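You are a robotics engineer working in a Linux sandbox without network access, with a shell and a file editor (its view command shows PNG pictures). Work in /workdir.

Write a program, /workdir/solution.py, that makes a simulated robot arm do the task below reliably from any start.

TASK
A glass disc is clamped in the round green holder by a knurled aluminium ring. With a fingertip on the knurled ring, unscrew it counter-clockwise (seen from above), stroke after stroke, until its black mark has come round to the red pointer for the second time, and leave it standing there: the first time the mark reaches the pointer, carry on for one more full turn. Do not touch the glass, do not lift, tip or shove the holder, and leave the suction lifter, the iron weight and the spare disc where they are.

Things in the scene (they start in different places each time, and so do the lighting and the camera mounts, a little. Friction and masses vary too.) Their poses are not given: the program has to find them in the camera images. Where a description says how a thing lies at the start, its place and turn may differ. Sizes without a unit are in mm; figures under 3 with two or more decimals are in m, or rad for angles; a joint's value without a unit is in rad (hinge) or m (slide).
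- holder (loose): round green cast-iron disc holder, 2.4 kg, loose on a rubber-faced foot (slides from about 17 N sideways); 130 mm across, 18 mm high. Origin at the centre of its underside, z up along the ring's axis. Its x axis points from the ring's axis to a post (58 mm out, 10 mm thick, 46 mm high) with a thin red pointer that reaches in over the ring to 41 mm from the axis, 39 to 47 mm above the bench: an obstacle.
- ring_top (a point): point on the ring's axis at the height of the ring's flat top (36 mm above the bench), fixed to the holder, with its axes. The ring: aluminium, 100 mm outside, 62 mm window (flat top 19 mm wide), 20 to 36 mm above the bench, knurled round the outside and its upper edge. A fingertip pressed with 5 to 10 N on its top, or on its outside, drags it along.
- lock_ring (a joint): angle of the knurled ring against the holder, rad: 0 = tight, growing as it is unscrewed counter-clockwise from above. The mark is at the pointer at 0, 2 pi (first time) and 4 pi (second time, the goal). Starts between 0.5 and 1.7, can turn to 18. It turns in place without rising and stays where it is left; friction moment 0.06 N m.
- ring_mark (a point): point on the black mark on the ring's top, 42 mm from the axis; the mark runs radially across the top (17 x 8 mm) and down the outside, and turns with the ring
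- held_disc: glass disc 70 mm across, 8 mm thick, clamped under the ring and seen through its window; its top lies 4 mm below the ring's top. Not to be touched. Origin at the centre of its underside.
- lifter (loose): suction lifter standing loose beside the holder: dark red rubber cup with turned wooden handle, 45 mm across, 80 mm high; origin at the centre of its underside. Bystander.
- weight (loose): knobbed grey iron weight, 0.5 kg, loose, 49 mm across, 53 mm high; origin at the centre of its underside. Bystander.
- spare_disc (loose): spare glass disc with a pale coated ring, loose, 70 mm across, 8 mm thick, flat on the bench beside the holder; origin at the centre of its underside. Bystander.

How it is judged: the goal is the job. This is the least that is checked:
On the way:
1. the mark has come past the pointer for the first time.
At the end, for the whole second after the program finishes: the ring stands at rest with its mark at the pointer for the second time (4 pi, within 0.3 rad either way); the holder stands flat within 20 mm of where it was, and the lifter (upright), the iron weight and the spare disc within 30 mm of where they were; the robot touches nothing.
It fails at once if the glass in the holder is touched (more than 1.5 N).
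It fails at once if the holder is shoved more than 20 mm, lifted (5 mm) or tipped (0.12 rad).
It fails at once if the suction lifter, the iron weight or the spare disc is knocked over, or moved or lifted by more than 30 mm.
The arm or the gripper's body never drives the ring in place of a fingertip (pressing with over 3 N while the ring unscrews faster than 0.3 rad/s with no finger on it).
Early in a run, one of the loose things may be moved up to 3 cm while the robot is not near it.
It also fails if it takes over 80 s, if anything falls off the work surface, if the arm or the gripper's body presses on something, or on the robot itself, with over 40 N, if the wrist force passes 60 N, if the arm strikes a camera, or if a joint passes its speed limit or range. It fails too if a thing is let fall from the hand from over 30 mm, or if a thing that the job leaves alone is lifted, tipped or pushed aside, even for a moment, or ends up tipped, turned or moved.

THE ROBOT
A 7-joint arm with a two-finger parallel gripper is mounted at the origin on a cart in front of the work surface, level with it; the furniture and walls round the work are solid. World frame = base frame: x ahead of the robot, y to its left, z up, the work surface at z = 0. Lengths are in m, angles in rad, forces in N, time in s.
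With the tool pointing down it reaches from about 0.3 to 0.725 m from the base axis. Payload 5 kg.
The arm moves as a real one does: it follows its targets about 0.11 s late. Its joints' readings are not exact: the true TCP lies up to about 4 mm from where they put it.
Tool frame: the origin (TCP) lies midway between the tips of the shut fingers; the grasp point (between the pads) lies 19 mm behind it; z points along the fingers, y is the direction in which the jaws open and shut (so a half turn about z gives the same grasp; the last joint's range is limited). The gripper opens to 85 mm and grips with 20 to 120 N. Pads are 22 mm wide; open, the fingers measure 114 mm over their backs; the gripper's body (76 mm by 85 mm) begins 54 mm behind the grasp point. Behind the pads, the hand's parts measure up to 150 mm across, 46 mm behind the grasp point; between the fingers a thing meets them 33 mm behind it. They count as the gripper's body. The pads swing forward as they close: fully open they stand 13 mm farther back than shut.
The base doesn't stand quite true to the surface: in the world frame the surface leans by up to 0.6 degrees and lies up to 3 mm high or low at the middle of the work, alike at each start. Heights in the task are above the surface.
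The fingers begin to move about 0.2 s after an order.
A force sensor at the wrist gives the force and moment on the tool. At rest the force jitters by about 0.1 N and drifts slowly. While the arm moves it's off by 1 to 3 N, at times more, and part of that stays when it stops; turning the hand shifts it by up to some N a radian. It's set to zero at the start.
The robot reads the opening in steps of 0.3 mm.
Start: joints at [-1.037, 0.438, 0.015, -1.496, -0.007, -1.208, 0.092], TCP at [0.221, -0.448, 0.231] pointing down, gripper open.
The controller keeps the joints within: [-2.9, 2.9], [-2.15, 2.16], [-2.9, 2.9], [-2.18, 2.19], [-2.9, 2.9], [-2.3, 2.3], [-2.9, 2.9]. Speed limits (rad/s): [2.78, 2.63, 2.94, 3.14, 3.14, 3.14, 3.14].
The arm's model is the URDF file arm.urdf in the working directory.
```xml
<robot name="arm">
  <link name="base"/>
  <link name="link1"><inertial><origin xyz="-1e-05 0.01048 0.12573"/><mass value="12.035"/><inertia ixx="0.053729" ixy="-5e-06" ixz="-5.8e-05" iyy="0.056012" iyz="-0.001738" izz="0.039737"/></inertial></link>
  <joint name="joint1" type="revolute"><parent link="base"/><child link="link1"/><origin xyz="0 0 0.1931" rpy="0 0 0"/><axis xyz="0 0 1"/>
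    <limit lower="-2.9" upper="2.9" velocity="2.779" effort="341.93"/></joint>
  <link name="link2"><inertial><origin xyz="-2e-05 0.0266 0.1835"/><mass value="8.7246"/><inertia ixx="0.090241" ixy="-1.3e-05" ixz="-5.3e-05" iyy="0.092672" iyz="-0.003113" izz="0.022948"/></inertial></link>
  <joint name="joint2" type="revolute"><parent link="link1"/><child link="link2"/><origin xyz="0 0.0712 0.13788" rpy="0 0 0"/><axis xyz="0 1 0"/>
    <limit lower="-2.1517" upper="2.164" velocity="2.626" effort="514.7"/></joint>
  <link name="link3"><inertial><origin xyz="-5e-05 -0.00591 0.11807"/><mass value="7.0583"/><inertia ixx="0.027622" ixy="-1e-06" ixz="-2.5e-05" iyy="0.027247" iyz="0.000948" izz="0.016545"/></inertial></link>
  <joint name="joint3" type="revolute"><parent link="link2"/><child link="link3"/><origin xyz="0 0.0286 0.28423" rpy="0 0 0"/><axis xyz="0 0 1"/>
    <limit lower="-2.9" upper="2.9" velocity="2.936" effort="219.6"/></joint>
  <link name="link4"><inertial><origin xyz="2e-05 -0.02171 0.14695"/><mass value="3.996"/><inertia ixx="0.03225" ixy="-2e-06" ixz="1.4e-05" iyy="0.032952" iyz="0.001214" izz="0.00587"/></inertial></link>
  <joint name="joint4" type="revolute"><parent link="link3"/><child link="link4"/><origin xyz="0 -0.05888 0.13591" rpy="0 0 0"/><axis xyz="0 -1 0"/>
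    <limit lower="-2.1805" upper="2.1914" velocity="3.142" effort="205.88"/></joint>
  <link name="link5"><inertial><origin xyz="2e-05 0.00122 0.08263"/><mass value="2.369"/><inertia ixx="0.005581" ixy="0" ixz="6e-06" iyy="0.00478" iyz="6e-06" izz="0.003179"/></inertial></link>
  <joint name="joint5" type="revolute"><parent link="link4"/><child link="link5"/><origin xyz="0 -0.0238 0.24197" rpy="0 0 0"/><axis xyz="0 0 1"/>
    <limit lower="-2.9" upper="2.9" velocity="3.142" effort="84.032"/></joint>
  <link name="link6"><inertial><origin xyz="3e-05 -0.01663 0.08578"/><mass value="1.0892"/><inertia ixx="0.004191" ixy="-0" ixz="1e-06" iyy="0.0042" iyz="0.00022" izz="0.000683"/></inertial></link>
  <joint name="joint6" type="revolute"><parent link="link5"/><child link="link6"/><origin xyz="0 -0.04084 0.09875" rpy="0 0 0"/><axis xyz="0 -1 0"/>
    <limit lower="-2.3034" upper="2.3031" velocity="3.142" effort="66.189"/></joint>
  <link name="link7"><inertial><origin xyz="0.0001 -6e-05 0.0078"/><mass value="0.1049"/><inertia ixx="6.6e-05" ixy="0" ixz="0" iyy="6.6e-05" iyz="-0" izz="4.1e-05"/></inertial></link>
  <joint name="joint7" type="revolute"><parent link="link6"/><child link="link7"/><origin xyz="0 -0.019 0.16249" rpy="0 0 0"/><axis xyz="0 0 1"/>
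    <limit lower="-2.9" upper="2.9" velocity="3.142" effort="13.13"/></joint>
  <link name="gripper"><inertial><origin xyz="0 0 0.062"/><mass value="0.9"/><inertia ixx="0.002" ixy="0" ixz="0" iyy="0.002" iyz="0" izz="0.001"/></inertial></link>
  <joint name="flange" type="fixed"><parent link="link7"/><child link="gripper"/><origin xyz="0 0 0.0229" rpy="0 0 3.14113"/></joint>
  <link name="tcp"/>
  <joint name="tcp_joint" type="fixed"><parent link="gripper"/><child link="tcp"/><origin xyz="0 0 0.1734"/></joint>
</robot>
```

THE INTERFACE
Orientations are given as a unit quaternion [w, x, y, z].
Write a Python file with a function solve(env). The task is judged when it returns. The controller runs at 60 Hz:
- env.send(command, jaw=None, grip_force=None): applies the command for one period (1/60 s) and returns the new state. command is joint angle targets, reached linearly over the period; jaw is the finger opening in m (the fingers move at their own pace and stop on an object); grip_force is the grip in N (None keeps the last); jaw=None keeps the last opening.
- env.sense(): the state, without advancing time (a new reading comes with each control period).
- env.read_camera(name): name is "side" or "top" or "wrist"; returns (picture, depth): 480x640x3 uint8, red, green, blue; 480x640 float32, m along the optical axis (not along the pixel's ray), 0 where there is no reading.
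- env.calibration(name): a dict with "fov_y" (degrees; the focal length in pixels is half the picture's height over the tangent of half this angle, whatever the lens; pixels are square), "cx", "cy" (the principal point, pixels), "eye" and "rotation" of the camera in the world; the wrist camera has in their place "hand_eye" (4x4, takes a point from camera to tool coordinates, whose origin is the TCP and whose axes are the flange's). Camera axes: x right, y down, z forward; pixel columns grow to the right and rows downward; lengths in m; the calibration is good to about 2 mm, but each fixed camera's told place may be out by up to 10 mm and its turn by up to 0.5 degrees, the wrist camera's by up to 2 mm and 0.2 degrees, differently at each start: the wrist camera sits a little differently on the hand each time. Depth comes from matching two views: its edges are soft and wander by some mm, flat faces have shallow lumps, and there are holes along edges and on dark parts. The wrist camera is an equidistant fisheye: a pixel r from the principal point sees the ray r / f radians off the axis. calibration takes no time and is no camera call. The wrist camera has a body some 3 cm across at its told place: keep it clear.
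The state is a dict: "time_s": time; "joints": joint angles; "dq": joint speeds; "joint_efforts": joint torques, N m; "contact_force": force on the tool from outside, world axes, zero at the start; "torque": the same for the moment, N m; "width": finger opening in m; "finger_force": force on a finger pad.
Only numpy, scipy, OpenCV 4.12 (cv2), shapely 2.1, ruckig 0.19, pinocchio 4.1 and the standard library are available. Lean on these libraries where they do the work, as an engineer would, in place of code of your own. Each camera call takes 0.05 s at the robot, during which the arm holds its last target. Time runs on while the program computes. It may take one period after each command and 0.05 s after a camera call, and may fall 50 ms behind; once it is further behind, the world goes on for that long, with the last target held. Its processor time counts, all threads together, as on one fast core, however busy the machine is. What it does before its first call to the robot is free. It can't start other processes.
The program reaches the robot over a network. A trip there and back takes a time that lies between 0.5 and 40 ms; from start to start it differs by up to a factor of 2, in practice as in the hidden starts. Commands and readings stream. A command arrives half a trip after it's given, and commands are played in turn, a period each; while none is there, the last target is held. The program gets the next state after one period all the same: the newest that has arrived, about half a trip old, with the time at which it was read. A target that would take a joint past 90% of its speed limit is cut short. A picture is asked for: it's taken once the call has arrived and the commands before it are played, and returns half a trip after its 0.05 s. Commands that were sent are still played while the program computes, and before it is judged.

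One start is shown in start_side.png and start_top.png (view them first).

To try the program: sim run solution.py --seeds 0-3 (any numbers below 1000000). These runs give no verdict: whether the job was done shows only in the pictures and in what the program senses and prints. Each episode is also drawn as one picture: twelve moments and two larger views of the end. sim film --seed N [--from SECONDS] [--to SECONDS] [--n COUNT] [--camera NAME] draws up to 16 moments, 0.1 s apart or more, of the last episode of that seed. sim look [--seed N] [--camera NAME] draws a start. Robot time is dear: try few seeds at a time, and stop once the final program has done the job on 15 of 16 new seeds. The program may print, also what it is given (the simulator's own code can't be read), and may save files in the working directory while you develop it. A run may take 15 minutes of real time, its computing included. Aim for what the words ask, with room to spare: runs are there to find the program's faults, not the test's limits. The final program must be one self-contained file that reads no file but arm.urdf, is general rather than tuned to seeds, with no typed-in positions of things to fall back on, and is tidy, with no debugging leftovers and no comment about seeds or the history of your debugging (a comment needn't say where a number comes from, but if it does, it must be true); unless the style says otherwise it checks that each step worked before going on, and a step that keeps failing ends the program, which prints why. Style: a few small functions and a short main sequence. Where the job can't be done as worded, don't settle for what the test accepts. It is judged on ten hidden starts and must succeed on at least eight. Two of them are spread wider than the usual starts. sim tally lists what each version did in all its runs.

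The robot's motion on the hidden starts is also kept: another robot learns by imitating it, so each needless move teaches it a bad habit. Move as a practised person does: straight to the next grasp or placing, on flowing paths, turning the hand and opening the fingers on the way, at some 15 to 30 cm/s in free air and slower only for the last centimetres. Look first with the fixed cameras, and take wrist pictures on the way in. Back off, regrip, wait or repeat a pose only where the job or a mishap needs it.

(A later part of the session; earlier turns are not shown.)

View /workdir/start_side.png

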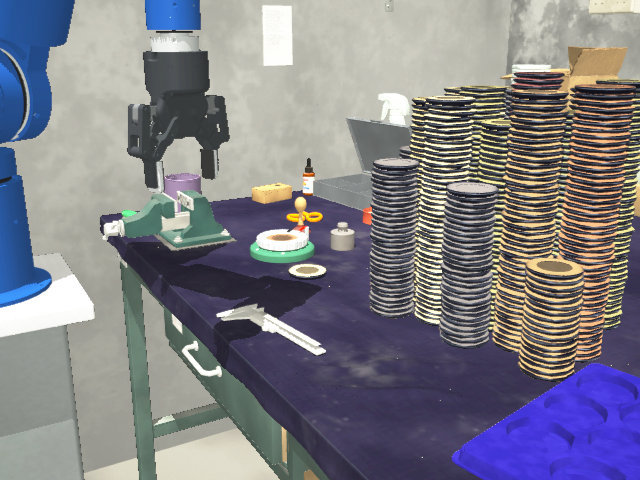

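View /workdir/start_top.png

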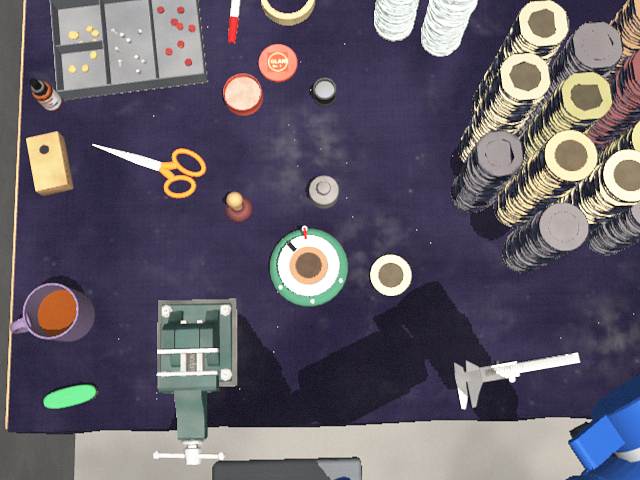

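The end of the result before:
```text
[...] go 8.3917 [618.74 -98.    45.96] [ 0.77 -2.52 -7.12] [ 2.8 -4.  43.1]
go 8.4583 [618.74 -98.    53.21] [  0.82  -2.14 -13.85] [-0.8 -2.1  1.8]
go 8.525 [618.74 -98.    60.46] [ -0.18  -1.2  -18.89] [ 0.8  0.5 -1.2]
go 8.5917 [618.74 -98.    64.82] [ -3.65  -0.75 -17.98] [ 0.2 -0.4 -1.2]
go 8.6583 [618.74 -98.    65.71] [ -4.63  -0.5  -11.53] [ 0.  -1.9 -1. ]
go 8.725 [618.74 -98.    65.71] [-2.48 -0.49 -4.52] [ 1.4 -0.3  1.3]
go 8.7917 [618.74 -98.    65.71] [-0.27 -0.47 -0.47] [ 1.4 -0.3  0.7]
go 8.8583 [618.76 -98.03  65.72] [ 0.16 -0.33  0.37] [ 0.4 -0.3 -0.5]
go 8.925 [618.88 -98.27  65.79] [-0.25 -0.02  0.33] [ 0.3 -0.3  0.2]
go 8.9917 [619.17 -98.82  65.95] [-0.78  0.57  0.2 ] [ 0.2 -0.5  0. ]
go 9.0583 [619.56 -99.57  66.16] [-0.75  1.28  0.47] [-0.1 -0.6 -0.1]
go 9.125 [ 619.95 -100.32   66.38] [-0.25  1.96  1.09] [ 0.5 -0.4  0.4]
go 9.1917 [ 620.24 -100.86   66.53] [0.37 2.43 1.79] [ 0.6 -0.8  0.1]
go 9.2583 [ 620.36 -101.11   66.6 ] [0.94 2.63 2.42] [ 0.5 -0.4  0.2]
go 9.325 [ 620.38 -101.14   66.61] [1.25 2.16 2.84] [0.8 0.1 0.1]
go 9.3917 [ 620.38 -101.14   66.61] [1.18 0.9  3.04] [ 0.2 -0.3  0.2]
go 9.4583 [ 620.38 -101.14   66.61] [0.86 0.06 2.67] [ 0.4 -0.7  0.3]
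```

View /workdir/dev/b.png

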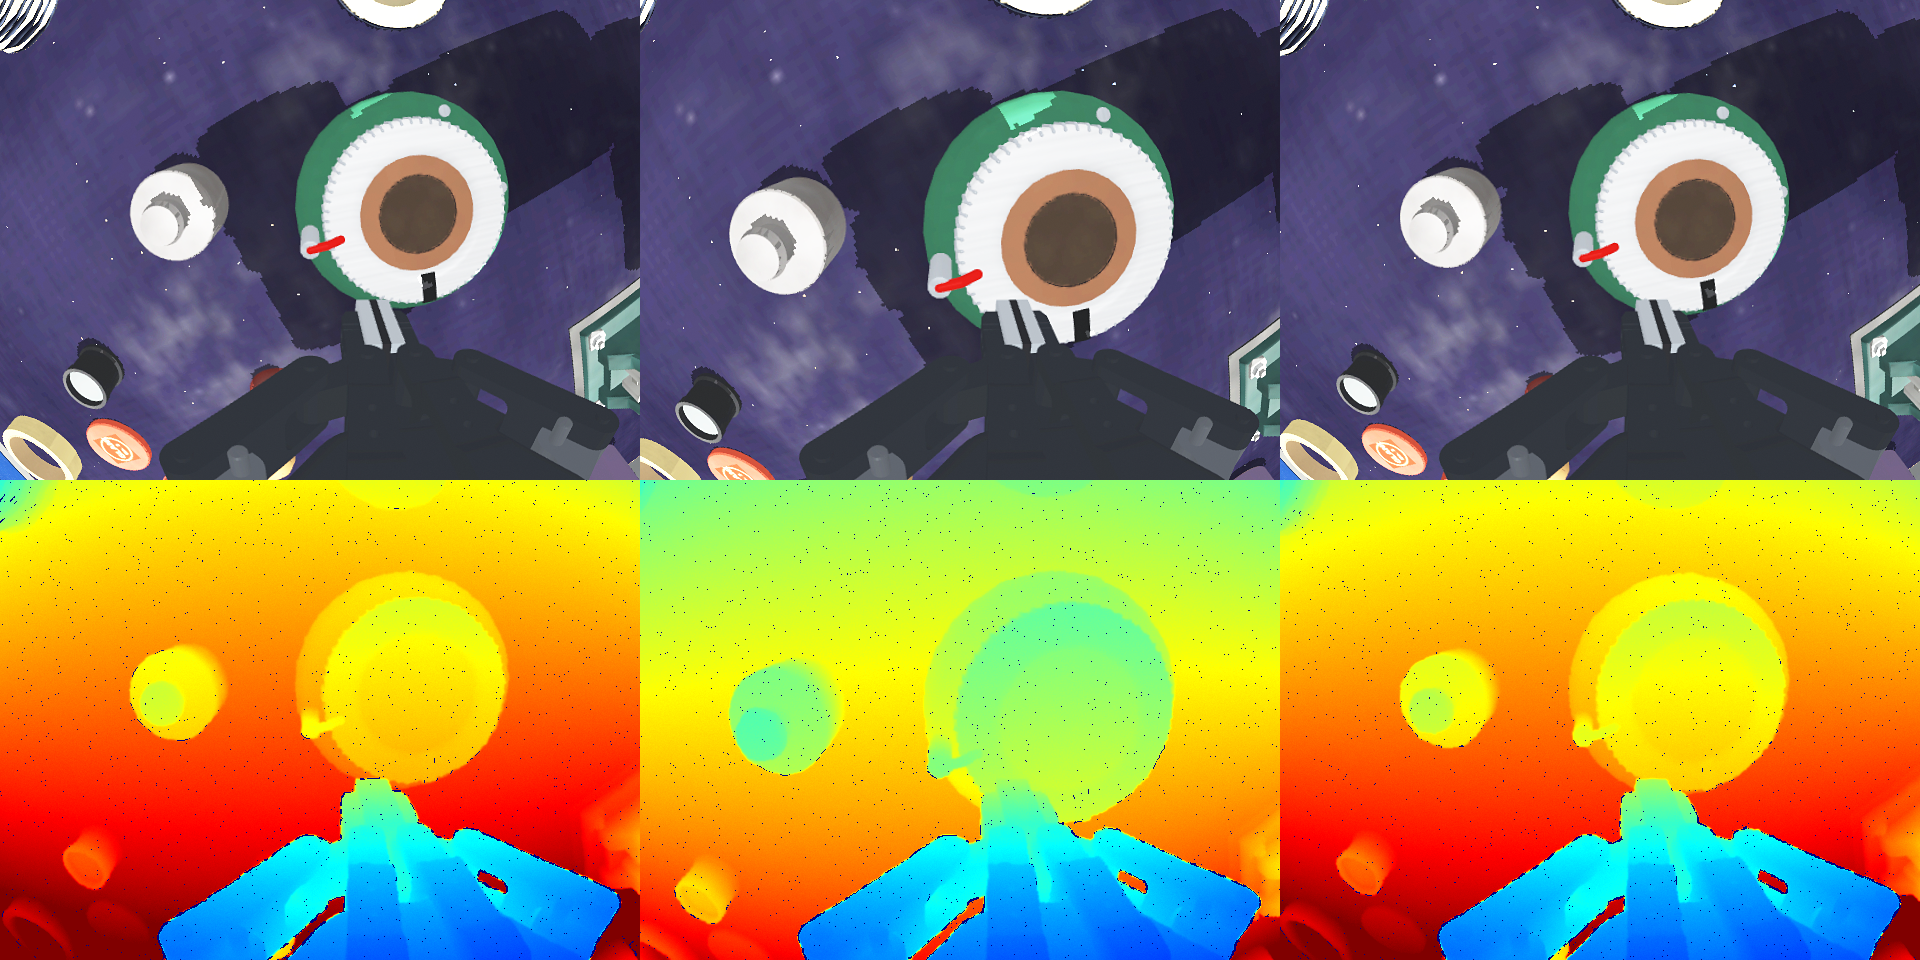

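```bash
cd /workdir; python3 -c "
import pickle,glob,numpy as np
import pinocchio as pin
np.set_printoptions(suppress=True,linewidth=200)
M=pin.buildModelFromUrdf('arm.urdf');D=M.createData()
C,c,o,log=pickle.load(open(sorted(glob.glob('dev/h_*'))[-1],'rb'))
for i in range(150,420,4):
  q,s=log[i];print(s['time_s'],((log[i-7][0]-s['joints'])*1000).round(1),(s['dq']*1000).round(),(s['joint_efforts']-pin.computeGeneralizedGravity(M,D,s['joints'])).round(1))
"
cat > dev/tail2.py <<'E'

import pickle,time
M=pin.buildModelFromUrdf('arm.urdf');Dt=M.createData();F=M.getFrameId('tcp')
def fk(q):
    pin.framesForwardKinematics(M,Dt,q);return Dt.oMf[F].copy()
def rot(y,t):return pin.rpy.rpyToMatrix(np.pi+t,0,y)
def ik(q,p,Rd):
    for _ in range(2):
        T=fk(q);e=np.r_[p-T.translation,pin.log3(Rd@T.rotation.T)]
        J=pin.computeFrameJacobian(M,Dt,q,F,pin.LOCAL_WORLD_ALIGNED)
        q=q+np.linalg.pinv(J)@e
    return q
def tip(w,side):
    a=np.arcsin((w/2-.0055)/.0575)
    return np.array([0,side*(w/2+.004),.0575*(np.cos(a)-.995)])
def solve(env):
    h=read_holder(View(*env.read_camera('top'),env.calibration('top')),np.array([.5,0,.036]),.35);print(h)
    S=dict(q=env.sense()['joints']);T=fk(S['q']);S['P']=T.translation.copy();S['Y']=np.array([np.arctan2(T.rotation[1,0],T.rotation[0,0]),0]);S['w']=.085
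    log=[];pics=[]
    def send(p,tag,y=None):
        S['P']=p;S['Y']=S['Y'] if y is None else y
        S['q']=ik(S['q'],p,rot(*S['Y']));st=env.send(S['q'],jaw=S['w'],grip_force=20);log.append((tag,st['time_s'],p,fk(st['joints']).translation.copy(),st['contact_force'],st['width']));return st['contact_force'][2]
    def go(G,t,yaw=None):
        P,Y=S['P'],S['Y'];yaw=Y if yaw is None else np.array(yaw);n=int(t*60)
        for i in range(1,n+20):
            s=min(i/n,1);s=s**3*(10-15*s+6*s*s);send(P+(G-P)*s,'go',Y+(yaw-Y)*s)
    def look():
        w=env.read_camera('wrist');T=fk(env.sense()['joints']);pics.append((w,T.homogeneous))
        try:
            r=read_holder(View(*w,env.calibration('wrist'),T),h.centre,.05,T.translation);print(r);return r
        except Failure as e:print(e)
    go(np.r_[h.centre[:2],.095]+.043*radial(h.pointer+2),2.5,(h.pointer-np.pi/2,0))
    h=look()
    for w,t in[(.085,.15),(.06,.15),(.04,.2),(.06,.45),(.03,.45)]:
        S['w']=w;Y=(h.pointer-np.pi/2,-t);Rm=rot(*Y);side=1 if Rm[2,1]<0 else -1
        base=h.centre+.041*radial(h.pointer+np.pi/2)-Rm@tip(w,side)
        go(base+.012*UP,1,Y);go(base+.003*UP,.4)
        f0=log[-1][4][2];look()
        for i in range(130):
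            if send(S['P']-UP*.006*DT,'down %g %g %g'%(w,t,base[2]))-f0>14:break
        look()
        for i in range(100):send(S['P']+UP*.008*DT,'up')
        go(base+.02*UP,.4)
    pickle.dump((log,pics,env.calibration('wrist')),open('/workdir/dev/c.pkl','wb'))
E
cat solution.py dev/tail2.py > dev/contact.py; sim run dev/contact.py --seeds 0; python3 -c "
import pickle,cv2,numpy as np
np.set_printoptions(suppress=True)
log,pics,c=pickle.load(open('dev/c.pkl','rb'))
for l in log[195::7]:
  if l[0]!='go':print(l[0],l[1],(l[2][2]*1000).round(2),((l[3][2])*1000).round(2),l[4].round(1),round(l[5],4))
im=[p[0][0][:,:,::-1] for p in pics]
cv2.imwrite('dev/b.png',np.vstack([np.hstack(im[1:3]+im[4:5]),np.hstack(im[6::2])]))
"
```

View /workdir/dev/b.png

```text
2.575 [ 0.   2.3  1.3  2.7 -1.2 -2.7  0.6] [  0.  27.  11.  27. -11. -21.  23.] [15.1 25.  13.6  9.8 -4.3 -5.   0.8]
2.6417 [ 0.3  1.9  1.2  2.5 -0.9 -1.9  0.4] [ -1.   5.  -1.   8.  -7. -11.   9.] [14.4 32.  15.3 11.7 -4.3 -5.   0.9]
2.7083 [ 0.3  1.9  1.2  2.1 -0.6 -1.3  0.1] [-1. -0.  0.  6. -4. -5.  2.] [14.3 36.8 16.3 12.6 -4.3 -5.   0.8]
2.775 [ 0.3  1.9  1.2  1.6 -0.4 -1.   0. ] [-1. -0.  2.  6. -2. -4. -0.] [14.6 40.2 17.3 12.4 -4.3 -5.   0.8]
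3.025 [ 0.3  1.2  0.8  0.4 -0.1 -0.3 -0. ] [ 1. 13. 13.  0.  0. -0.  0.] [16.1 41.5 17.6 12.1 -4.2 -5.   0.8]
3.0917 [ 0.3  0.3 -0.2  0.3 -0.1 -0.3 -0. ] [ 1. 15. 13. -1.  0. -0.  1.] [16.7 40.4 14.7 11.6 -4.3 -4.6  0.8]
3.1583 [ 0.3 -0.4 -0.7  0.1 -0.1  0.3 -0. ] [-3. 20.  0. -0. -2.  1. -1.] [17.9 47.3 13.8  7.8 -4.4 -2.2  0.8]
3.225 [ 0.5 -0.4 -1.  -1.3 -0.2  3.6  0.1] [ 0. 43. -0. -1.  0.  1. -0.] [19.7 56.1 11.4 -0.5 -4.6  3.7  0.9]
3.2917 [ 0.7 -0.1 -1.5 -4.  -0.3  6.   0.2] [ -2.  73.   1.  -0.   1. 166.  -1.] [ 22.4  59.3   8.  -13.4  -5.    6.    1. ]
3.3583 [ 0.7 -0.2 -2.3 -6.4 -0.5  3.1 -0.2] [  8. 101.  -0. -48. -13. 179.  25.] [ 20.3  54.6   3.8 -19.6  -5.1   4.8   0.8]
3.425 [ 0.3 -0.8 -3.1 -5.3  0.4  2.3 -0.2] [ 12. 108.  -0. -90.  -8. 154.   1.] [ 18.   42.7  -0.7 -14.7  -4.    5.    0.8]
3.4917 [-0.  -1.8 -3.8 -2.8  0.2  2.4  0. ] [  8.  93.  -2. -79.  -0. 119.   1.] [17.  28.2 -5.2 -9.5 -4.4  4.9  0.9]
3.5583 [-0.2 -2.6 -4.3 -1.1 -0.   2.5  0.2] [  5.  56.   0. -40.  -1.  71.   1.] [16.8 18.1 -9.3 -8.3 -4.6  4.8  1. ]
3.625 [-0.3 -2.7 -4.5 -0.8 -0.2  2.4  0.3] [-0. 13.  0. -7.  0. 31. -1.] [ 17.3  18.4 -13.3  -9.8  -4.7   4.8   1.1]
3.6917 [-0.3 -2.5 -4.5 -0.9 -0.2  1.6  0.3] [-1.  3. -1. -2. -0. 13. 18.] [ 16.9  17.6 -17.  -11.3  -4.7   4.9   1. ]
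3.7583 [-0.3 -2.5 -4.5 -0.9 -0.2  1.  -0.5] [ 2.  0. -4.  0. -1.  6. -0.] [ 16.6  11.9 -20.1 -11.9  -4.8   5.    0.7]
4.0 [-0.2 -2.5 -0.4 -0.9 -0.2  0.3 -0.5] [ 0. -2. -5. -0. -1.  1.  0.] [ 15.4  -6.1 -14.3 -14.4  -5.    5.    0.6]
4.0667 [-0.2 -2.5 -0.3 -0.9 -0.2  0.2 -0.5] [ 0. -0.  0.  1.  1.  3. -1.] [ 13.9 -10.7 -15.1 -14.9  -5.    5.    0.5]
4.1333 [-0.3 -2.5 -0.3 -0.8 -0.2  0.2 -0.5] [ 1.  0.  0.  1.  1. -0. -0.] [  1.7 -12.6 -14.7 -13.7  -5.3   4.8   0.1]
4.2 [-2.  -2.2 -0.2 -0.2  0.4 -0.2 -1.9] [ -5.   0.   1.   2. -22.  -1. -32.] [-28.9  -9.  -13.1  -8.1  -4.3   3.9  -1.2]
4.2667 [-4.7 -1.2  0.4  1.8  0.6 -1.3  0.5] [ -72.   -0.    0.    0.   -8.    1. -107.] [-48.2   1.8  -9.6   3.4  -4.6   2.   -0.8]
4.3333 [-5.5  0.4  1.4  5.4  0.5 -3.4  1.2] [-164.    2.   -0.   18.  -15.    0. -155.] [-48.5  20.6  -4.2  19.4  -4.7  -1.2  -0.9]
4.4 [-4.1  2.8  2.9  6.6  0.5 -6.4  1.6] [-228.   -2.   -0.  102.  -24.   -0. -170.] [-37.   46.5   3.3  20.9  -4.6  -5.7  -0.9]
4.4667 [-1.2  4.8  4.7  4.2  0.7 -5.9  1.4] [-242.   28.    0.  147.  -24.  -95. -169.] [-21.2  57.5  12.3  13.6  -4.3  -5.1  -0.9]
4.5333 [ 1.6  4.9  6.5  1.3  0.7 -4.1  0.7] [-216.   53.    4.  125.  -24.  -69. -146.] [-6.9 52.3 21.7  8.7 -4.1 -5.1 -0.9]
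4.6 [ 3.6  3.5  6.8  0.2  0.5 -3.2 -0.1] [-152.   62.   35.   80.  -16.  -53. -106.] [ 3.  40.3 22.3  8.  -3.9 -5.  -0.8]
4.6667 [ 4.2  1.6  4.9  0.5  0.3 -2.6 -0.8] [-75.  48.  47.  36.  -6. -33. -58.] [ 5.6 30.2 17.9  9.3 -4.  -5.  -0.8]
4.7333 [ 3.5  0.1  2.6  1.   0.  -2.1 -1. ] [ -8.  23.  36.   8.  -1. -16. -23.] [-0.5 27.1 14.2 10.9 -4.2 -5.  -0.9]
4.8 [ 3.  -0.5  0.9  1.1 -0.1 -1.5 -0.5] [-1. -1. 17. -0. -1. -8. -9.] [ 3.2 31.2 12.9 12.5 -4.3 -5.  -0.8]
4.8667 [ 3.  -0.5  0.3  1.1 -0.1 -1.1 -0.2] [ 1. -1.  1.  0.  0. -7. -2.] [ 8.3 30.8 14.1 13.3 -4.3 -5.  -0.8]
5.1083 [ 3.  -0.5  0.3  0.3 -0.1 -0.3 -0. ] [ 1. -0. -0. 13.  0. -0. -1.] [22.7 27.1 15.2 12.2 -4.5 -5.  -0.8]
5.175 [ 2.6 -0.5  0.3 -0.3 -0.1 -0.3 -0. ] [11. -1. -1.  3. -2.  1.  0.] [20.6 24.9 15.2 10.8 -4.4 -5.  -0.8]
5.2417 [ 1.6 -0.6  0.3 -0.5 -0.  -0.2 -0. ] [19. -0.  0.  1. -0.  1.  0.] [21.3 10.6 12.9  2.1 -3.8 -3.8 -0.8]
5.3083 [ 0.7 -1.9 -0.5 -3.2  0.7  1.4  0.2] [ 32.  -1.  -0. -25.  -2.   2.  -1.] [ 25.1 -30.3   5.  -23.9  -1.5   0.4  -0.6]
5.375 [ 0.2 -5.4 -2.9 -5.3  2.9  5.6  0.8] [  57.  -37.   -0. -216.   -0.  104.   -0.] [ 30.  -81.8 -11.  -34.8   3.4   6.7  -0.2]
5.4417 [-0.1 -7.7 -6.8 -2.   4.6  2.7  2. ] [  95. -136.  -34. -402.   95.  226.    1.] [ 31.9 -93.8 -26.9 -26.7   5.2   4.9   0.5]
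5.5083 [-0.5 -7.8 -8.8  1.7  3.7  2.1  3.5] [ 129. -213. -101. -486.  106.  253.   42.] [ 30.5 -81.9 -27.3 -21.1   4.5   5.5   1. ]
5.575 [-0.9 -6.8 -8.5  2.8  3.8  2.2  3. ] [ 157. -262. -149. -540.  116.  300.   33.] [ 29.2 -67.8 -22.1 -20.7   4.7   5.4   0.9]
5.6417 [-1.2 -5.6 -7.4  2.7  4.   2.5  3. ] [ 179. -281. -158. -575.  126.  320.   47.] [ 27.1 -54.9 -17.4 -19.1   4.7   5.3   0.9]
5.7083 [-1.4 -4.6 -6.7  2.3  4.2  3.1  3. ] [ 191. -280. -148. -579.  121.  317.   48.] [ 23.8 -44.2 -15.3 -15.3   4.6   5.2   0.9]
5.775 [-1.6 -3.9 -6.5  2.   4.5  3.9  3.1] [ 190. -258. -128. -543.  113.  292.   50.] [ 19.2 -35.  -14.6 -11.1   4.4   5.2   0.9]
5.8417 [-1.9 -3.4 -6.7  1.5  4.8  4.9  3.2] [ 175. -224. -110. -469.   95.  250.   47.] [ 14.4 -27.2 -14.2  -7.6   4.3   5.1   0.9]
5.9083 [-2.1 -3.2 -7.   0.7  5.1  5.9  3.4] [ 145. -178.  -87. -369.   74.  198.   40.] [ 10.1 -21.  -13.7  -5.1   4.2   5.    0.8]
5.975 [-2.2 -3.1 -7.2 -0.3  5.2  6.5  3.4] [ 105. -126.  -64. -259.   64.  154.   45.] [  6.4 -19.4 -15.1  -3.9   4.5   5.3   0.9]
6.0417 [-2.1 -2.9 -6.6 -1.1  4.1  5.5  2.6] [  59.  -79.  -56. -153.   51.  109.   25.] [  4.6 -19.5 -16.   -3.6   4.1   4.9   0.8]
6.1083 [-1.6 -2.5 -5.  -1.8  3.2  4.5  2.1] [ 17. -37. -43. -59.  24.  50.  16.] [  6.8 -21.4 -14.4  -5.5   4.2   4.9   0.8]
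6.175 [-1.  -2.2 -3.3 -2.2  2.5  3.3  1.6] [ -1.  -4. -24.  -6.  12.  25.   9.] [  8.5 -28.8 -13.4  -9.7   4.3   4.9   0.8]
6.2417 [-0.9 -2.2 -2.1 -2.2  1.8  2.2  1.2] [  0.   1. -10.   1.   8.  12.   8.] [  6.1 -34.8 -14.1 -12.1   4.3   5.    0.8]
6.3083 [-0.9 -2.2 -1.7 -2.2  1.3  1.5  0.9] [ 1.  0. -4.  1.  5.  7.  4.] [  4.4 -38.4 -15.4 -13.8   4.3   4.9   0.8]
6.5583 [-0.9 -1.6 -0.6 -0.2  0.4  0.5  0.3] [  1. -13.  -5.  -5.   1.   3.   2.] [ -0.4 -42.6 -15.8 -11.5   4.4   5.    0.8]
6.625 [-0.9 -0.6 -0.4 -0.1  0.3  0.4  0.3] [ -0. -14.  -3.   2.   1.   5.   0.] [ -5.9 -38.3 -15.7 -12.    4.4   5.    0.7]
6.6917 [-1.4  0.  -0.2 -0.1  0.2  0.2 -0.2] [-3. -9.  0. -1.  2.  2. -0.] [-25.2 -37.  -15.7 -12.7   4.4   5.    0. ]
6.7583 [-2.7  0.3 -0.2 -0.3  0.1  0.1 -1.8] [ -52.   -3.   -0.    2.    2.    1. -106.] [-39.8 -37.5 -16.  -13.7   4.2   5.   -1.2]
6.825 [-3.2  0.3 -0.2 -0.6  0.   0.1  0.5] [-123.   -2.    2.   -1.    0.    3. -123.] [-42.7 -38.4 -15.8 -15.1   4.1   4.9  -0.9]
6.8917 [-2.3  0.2 -0.1 -0.7 -0.   0.1  1.2] [-182.    1.   -1.  -12.   -0.    2. -165.] [-36.6 -38.7 -15.4 -13.9   4.    4.9  -0.9]
6.9583 [-0.4  0.1  0.1  0.  -0.2  0.1  1.3] [-210.   -0.   -0.   -9.    0.   -1. -173.] [-25.7 -38.1 -14.6 -11.4   3.7   4.9  -0.9]
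7.025 [ 1.6  0.1  0.3  0.4 -0.4  0.   0.9] [-201.   -0.   -2.   -2.    1.    1. -159.] [-14.  -36.6 -13.5 -10.8   3.3   4.8  -0.9]
7.0917 [ 3.1  0.3  0.6  0.8 -0.6 -0.2  0.2] [-160.   -1.   -1.    0.    1.    1. -127.] [ -4.5 -34.8 -12.3  -9.1   2.9   4.5  -0.9]
7.1583 [ 3.7  0.4  0.9  1.2 -0.9 -0.4 -0.5] [-97.  -1.  -1.  -0.   1.  -0. -81.] [  0.7 -33.2 -11.2  -7.5   2.5   4.2  -0.8]
7.225 [ 3.4  0.6  1.   1.5 -1.  -0.6 -1. ] [-34.  -0.   0.   0.   1.   1. -39.] [ -0.1 -32.  -10.2  -6.    2.1   4.   -0.8]
7.2917 [ 2.6  0.6  1.   1.6 -1.  -0.7 -0.9] [  1.   2.   3.  -1.   1.  -0. -14.] [ -3.3 -30.9  -9.3  -4.8   1.7   3.8  -0.8]
7.3583 [ 2.5  0.6  1.   1.6 -1.  -0.7 -0.4] [-1. -1. -0.  0. -2. -2. -6.] [  1.8 -29.7  -8.5  -3.5   1.4   3.6  -0.8]
7.425 [ 2.5  0.6  1.   1.6 -1.  -0.7 -0.2] [-1.  0. -1. -1. -1.  1.  1.] [  5.7 -28.6  -7.5  -2.3   1.    3.4  -0.9]
7.6667 [ 2.5  0.6  1.1  1.6 -1.  -0.7 -0. ] [-0. -1.  0.  1.  0. -2.  1.] [ 18.  -24.1  -4.5   2.3  -0.1   2.8  -0.8]
7.7333 [ 2.5  0.6  1.1  1.6 -1.  -0.7 -0. ] [ 3.  1. -1.  0. -0.  0. -1.] [ 23.5 -17.9  -4.6   6.4  -0.3   2.3  -0.4]
7.8 [ 2.   1.   0.8  2.2 -0.8 -1.1  0.4] [ 27.   1.   1.  21.  -1.  -0. 134.] [28.4  7.3 -8.8 20.   0.7  0.2  1.5]
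7.8667 [ 1.3  3.5 -0.7  2.3  0.5 -3.5 -6.3] [ 67.   6.  -3. 140.  -1.   3. 319.] [ 33.5  58.4 -19.7  27.    3.8  -4.8   1.1]
7.9333 [  0.7   6.9  -2.6   0.5   2.1  -5.2 -10. ] [ 113.   78.  -53.  271.   72. -137.  548.] [ 34.1  84.7 -24.9  24.7   5.2  -5.7   1.4]
seed 0: ran (32.76 s, 0.1 s of it while the program computed)
  peaks (forces smoothed over 0.04 s; joint_speed as a share of its limit): {'wrist_N': 22.28, 'joint_speed': 0.42}
  printed:
    Holder(centre=array([ 0.58547442, -0.11715776,  0.03735646]), pointer=np.float64(-0.2591999612536249), mark=np.float64(1.5332630689979179))
    Holder(centre=array([ 0.58090859, -0.11862717,  0.04154174]), pointer=np.float64(-0.2224555249999547), mark=None)
    Holder(centre=array([ 0.58054052, -0.11864283,  0.04138987]), pointer=np.float64(-0.21700260366462842), mark=np.float64(1.5734773988833501))
    Holder(centre=array([ 0.5809494 , -0.11869712,  0.04153189]), pointer=np.float64(-0.2159475176196377), mark=np.float64(1.626800587924638))
    Holder(centre=array([ 0.58094834, -0.11877982,  0.04152034]), pointer=np.float64(-0.21666156231653844), mark=np.float64(1.477511961146537))
    Holder(centre=array([ 0.58120377, -0.11882919,  0.04148302]), pointer=np.float64(-0.21700260366462842), mark=np.float64(1.3794714359260813))
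    Holder(centre=array([ 0.58141501, -0.11892624,  0.0414496 ]), pointer=np.float64(-0.2169624811530877), mark=np.float64(1.4947416108016198))
    Holder(centre=array([ 0.5816134 , -0.11896236,  0.04143273]), pointer=np.float64(-0.21624333613692315), mark=np.float64(1.4275448687333314))
    Holder(centre=array([ 0.58266288, -0.11871789,  0.04135047]), pointer=np.float64(-0.21458966213045017), mark=np.float64(1.4987096462970788))
    Holder(centre=array([ 0.58262989, -0.11902099,  0.04136874]), pointer=np.float64(-0.21276394690978506), mark=np.float64(1.3869093268962958))
    Holder(centre=array([ 0.58291566, -0.11903756,  0.04130913]), pointer=np.float64(-0.2131590643829142), mark=np.float64(1.546080841617815))
    Holder(centre=array([ 0.58295557, -0.11907386,  0.0412633 ]), pointer=np.float64(-0.21053034102181556), mark=np.float64(1.4350281060422008))
seed 0 drawn, picture: /workdir/pics/film_10_0.png
1 run
down 0.085 0.15 0.0354405 5.1417 38.14 38.05 [ 0.2 -0.3 -0.3] 0.0851
down 0.085 0.15 0.0354405 5.2583 37.44 37.91 [ 0.4 -0.4  0.1] 0.0851
down 0.085 0.15 0.0354405 5.375 36.74 37.69 [ 0.3 -0.  -0.1] 0.0851
down 0.085 0.15 0.0354405 5.4917 36.04 37.51 [ 0.5 -0.4  0.2] 0.0851
down 0.085 0.15 0.0354405 5.6083 35.34 37.04 [ 0.5 -0.   0.3] 0.0851
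down 0.085 0.15 0.0354405 5.725 34.64 35.62 [ 0.7 -0.6  0.2] 0.0851
down 0.085 0.15 0.0354405 5.8417 33.94 34.45 [ 0.7 -0.3 -0.2] 0.0851
down 0.085 0.15 0.0354405 5.9583 33.24 33.76 [ 0.5 -0.  -0.2] 0.0851
down 0.085 0.15 0.0354405 6.075 32.54 33.21 [-0.1  0.1  4.2] 0.0851
down 0.085 0.15 0.0354405 6.1917 31.84 32.9 [-1.2  0.2 12.9] 0.0851
up 6.375 32.54 32.68 [-1.2 -0.1 19.4] 0.0851
up 6.4917 33.47 32.68 [-1.3 -0.2 19.5] 0.0851
up 6.6083 34.41 32.68 [-1.3 -0.  19.4] 0.0851
up 6.725 35.34 32.68 [-1.2 -0.3 19.7] 0.0851
up 6.8417 36.27 32.67 [-1.5 -0.1 19.5] 0.0851
up 6.9583 37.21 32.68 [-1.4 -0.1 19.5] 0.0851
up 7.075 38.14 32.68 [-1.3 -0.2 19.5] 0.0851
up 7.1917 39.07 32.73 [ 2.  -0.1 19.4] 0.0851
up 7.3083 40.01 32.81 [ 2.5  1.4 18.3] 0.0851
up 7.425 40.94 33.38 [2.2 0.9 2.3] 0.0851
up 7.5417 41.87 34.54 [ 0.5  0.5 -0.3] 0.0851
up 7.6583 42.81 37.61 [ 0.2 -0.2 -0.2] 0.0851
up 7.775 43.74 40.71 [ 0.3  0.1 -0.1] 0.0851
up 7.8917 44.67 42.98 [0.7 0.1 0.2] 0.0851
down 0.06 0.15 0.0414877 10.8667 43.79 43.54 [ 0.3 -0.2  0.1] 0.0601
down 0.06 0.15 0.0414877 10.9833 43.09 43.32 [ 0.6 -0.1  0. ] 0.0601
down 0.06 0.15 0.0414877 11.1 42.39 43.11 [ 0.4 -0.5 -0.1] 0.0601
down 0.06 0.15 0.0414877 11.2167 41.69 42.94 [ 0.   0.  -0.6] 0.0601
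down 0.06 0.15 0.0414877 11.3333 40.99 42.78 [ 0.1 -0.3 -0.2] 0.0601
down 0.06 0.15 0.0414877 11.45 40.29 42.33 [ 0.2 -0.3 -0.4] 0.0601
down 0.06 0.15 0.0414877 11.5667 39.59 40.8 [ 0.2  0.  -0.1] 0.0601
down 0.06 0.15 0.0414877 11.6833 38.89 39.46 [ 0.4 -0.1  0.4] 0.0601
down 0.06 0.15 0.0414877 11.8 38.19 38.96 [-0.   3.7 10.6] 0.0601
down 0.06 0.15 0.0414877 11.9167 37.49 38.8 [-0.1  2.9 15.4] 0.0601
up 12.0917 38.42 38.6 [-0.4  3.1 22. ] 0.0601
up 12.2083 39.35 38.61 [-0.8  3.  22. ] 0.0601
up 12.325 40.29 38.61 [-0.6  3.1 21.8] 0.0601
up 12.4417 41.22 38.61 [-0.6  3.3 21.9] 0.0601
up 12.5583 42.15 38.61 [-0.6  3.  21.9] 0.0601
up 12.675 43.09 38.61 [-0.5  3.  21.8] 0.0601
up 12.7917 44.02 38.6 [-0.5  3.2 21.9] 0.0601
up 12.9083 44.95 38.66 [ 2.5  3.1 21. ] 0.0601
up 13.025 45.89 38.72 [ 3.3  4.4 20.5] 0.0601
up 13.1417 46.82 39.17 [3.4 3.8 6.2] 0.0601
up 13.2583 47.75 39.91 [ 0.3 -0.1 -0.3] 0.0601
up 13.375 48.69 42.52 [ 0.4  0.2 -0.4] 0.0601
up 13.4917 49.62 45.92 [-0.4  0.1 -0.3] 0.0601
up 13.6083 50.55 48.73 [ 0.5 -0.1 -0.2] 0.0601
down 0.04 0.2 0.0447703 16.4667 47.67 47.12 [ 0.1 -0.2 -0. ] 0.0401
down 0.04 0.2 0.0447703 16.5833 46.97 46.96 [ 0.4 -0.1 -0. ] 0.0401
down 0.04 0.2 0.0447703 16.7 46.27 46.71 [ 0.2 -0.  -0.1] 0.0401
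down 0.04 0.2 0.0447703 16.8167 45.57 46.49 [ 0.5 -0.  -0.1] 0.0401
down 0.04 0.2 0.0447703 16.9333 44.87 46.28 [ 0.7 -0.4 -0. ] 0.0401
down 0.04 0.2 0.0447703 17.05 44.17 46.08 [ 0.6 -0.4  0.4] 0.0401
down 0.04 0.2 0.0447703 17.1667 43.47 44.85 [ 0.3 -0.1  0.3] 0.0401
down 0.04 0.2 0.0447703 17.2833 42.77 43.38 [ 0.3  0.3 -0.1] 0.0401
down 0.04 0.2 0.0447703 17.4 42.07 42.56 [ 0.1 -0.4  2.7] 0.0401
down 0.04 0.2 0.0447703 17.5167 41.37 42.29 [-1.  -0.1  9.1] 0.0401
up 17.6917 40.9 41.95 [-1.5 -0.3 19.5] 0.0401
up 17.8083 41.84 41.92 [-1.5 -0.2 20.5] 0.0401
up 17.925 42.77 41.92 [-1.5 -0.2 20.6] 0.0401
up 18.0417 43.7 41.92 [-1.5 -0.2 20.6] 0.0401
up 18.1583 44.64 41.92 [-1.5 -0.3 20.7] 0.0401
up 18.275 45.57 41.92 [-1.6 -0.2 20.5] 0.0401
up 18.3917 46.5 41.92 [-1.5 -0.4 20.7] 0.0401
up 18.5083 47.44 41.92 [-1.5 -0.2 20.7] 0.0401
up 18.625 48.37 41.97 [ 1.6 -0.  19.1] 0.0401
up 18.7417 49.3 42.05 [ 2.1  1.2 18.4] 0.0401
up 18.8583 50.24 42.2 [ 2.8  2.9 13.8] 0.0401
up 18.975 51.17 42.8 [ 0.8 -0.5 -0.1] 0.0401
up 19.0917 52.1 44.69 [ 0.1 -0.6 -0.6] 0.0401
up 19.2083 53.04 48.16 [-0.2 -0.   0.1] 0.0401
up 19.325 53.97 51.6 [ 0.3 -0.4 -0.4] 0.0401
down 0.06 0.45 0.0516543 22.1833 54.45 54.14 [ 0.3  0.  -0.3] 0.0601
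down 0.06 0.45 0.0516543 22.3 53.75 53.92 [ 0.3  0.1 -0.1] 0.0601
down 0.06 0.45 0.0516543 22.4167 53.05 53.61 [ 0.3 -0.  -0.1] 0.0601
down 0.06 0.45 0.0516543 22.5333 52.35 53.33 [ 0.5  0.  -0.1] 0.0601
down 0.06 0.45 0.0516543 22.65 51.65 53.08 [ 0.2 -0.2 -0. ] 0.0601
down 0.06 0.45 0.0516543 22.7667 50.95 52.6 [ 0.3 -0.2  0.2] 0.0601
down 0.06 0.45 0.0516543 22.8833 50.25 51.2 [ 0.5  0.3 -0.1] 0.0601
down 0.06 0.45 0.0516543 23.0 49.55 50.0 [ 0.5 -0.4  1.7] 0.0601
down 0.06 0.45 0.0516543 23.1167 48.85 49.63 [ 1.  -1.   8.1] 0.0601
down 0.06 0.45 0.0516543 23.2333 48.15 49.44 [ 0.2 -1.1 12.4] 0.0601
up 23.4083 48.39 49.15 [ 0.9 -1.1 20.2] 0.0601
up 23.525 49.32 49.15 [ 0.9 -1.1 20.3] 0.0601
up 23.6417 50.25 49.15 [ 1.  -1.2 20.3] 0.0601
up 23.7583 51.19 49.15 [ 1.1 -1.2 20.2] 0.0601
up 23.875 52.12 49.14 [ 1.  -1.1 20.7] 0.0601
up 23.9917 53.05 49.15 [ 0.9 -1.1 20.2] 0.0601
up 24.1083 53.99 49.15 [ 1.  -1.  20.4] 0.0601
up 24.225 54.92 49.15 [ 1.1 -1.  20.4] 0.0601
up 24.3417 55.85 49.15 [ 0.9 -1.4 20.2] 0.0601
up 24.4583 56.79 49.38 [ 2.   0.5 15.5] 0.0601
up 24.575 57.72 49.53 [ 2.6  1.9 12.8] 0.0601
up 24.6917 58.65 49.67 [ 2.6  3.  10.2] 0.0601
up 24.8083 59.59 50.2 [0.4 0.9 0.9] 0.0601
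up 24.925 60.52 52.56 [ 0.1  0.1 -0.5] 0.0601
down 0.03 0.45 0.0493534 27.9083 51.85 51.72 [ 0.4 -0.3 -0.1] 0.03
down 0.03 0.45 0.0493534 28.025 51.15 51.42 [ 0.3 -0.  -0.1] 0.03
down 0.03 0.45 0.0493534 28.1417 50.45 51.11 [ 0.4  0.1 -0.3] 0.03
down 0.03 0.45 0.0493534 28.2583 49.75 50.83 [-0.   0.1 -0.4] 0.03
down 0.03 0.45 0.0493534 28.375 49.05 50.57 [ 0.6 -0.1  0.1] 0.03
down 0.03 0.45 0.0493534 28.4917 48.35 49.9 [ 0.4 -0.4 -0.2] 0.03
down 0.03 0.45 0.0493534 28.6083 47.65 48.41 [ 0.4 -0.2 -0.5] 0.03
down 0.03 0.45 0.0493534 28.725 46.95 47.44 [1.9 4.3 4.9] 0.03
down 0.03 0.45 0.0493534 28.8417 46.25 47.23 [1.7 8.2 9. ] 0.03
down 0.03 0.45 0.0493534 28.9583 45.55 47.02 [ 1.7  9.  14.3] 0.03
up 29.1417 46.49 46.84 [ 2.5  9.3 19.4] 0.03
up 29.2583 47.42 46.84 [ 2.3  9.6 19.2] 0.03
up 29.375 48.35 46.84 [ 2.3  9.4 19.3] 0.03
up 29.4917 49.29 46.84 [ 2.4  9.6 19.4] 0.03
up 29.6083 50.22 46.84 [ 2.5  9.5 19.3] 0.03
up 29.725 51.15 46.84 [ 2.4  9.5 19.4] 0.03
up 29.8417 52.09 46.84 [ 2.4  9.1 19.4] 0.03
up 29.9583 53.02 46.84 [ 2.5  9.4 19.3] 0.03
up 30.075 53.95 46.95 [ 4.5  9.7 16.9] 0.03
up 30.1917 54.89 47.08 [ 4.7 10.3 14.1] 0.03
up 30.3083 55.82 47.24 [ 4.4  8.5 10.5] 0.03
up 30.425 56.75 47.44 [3.4 4.5 6.4] 0.03
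up 30.5417 57.69 47.8 [1.6 0.2 0.9] 0.03
up 30.6583 58.62 50.79 [ 0.2 -0.3 -0.1] 0.03
```

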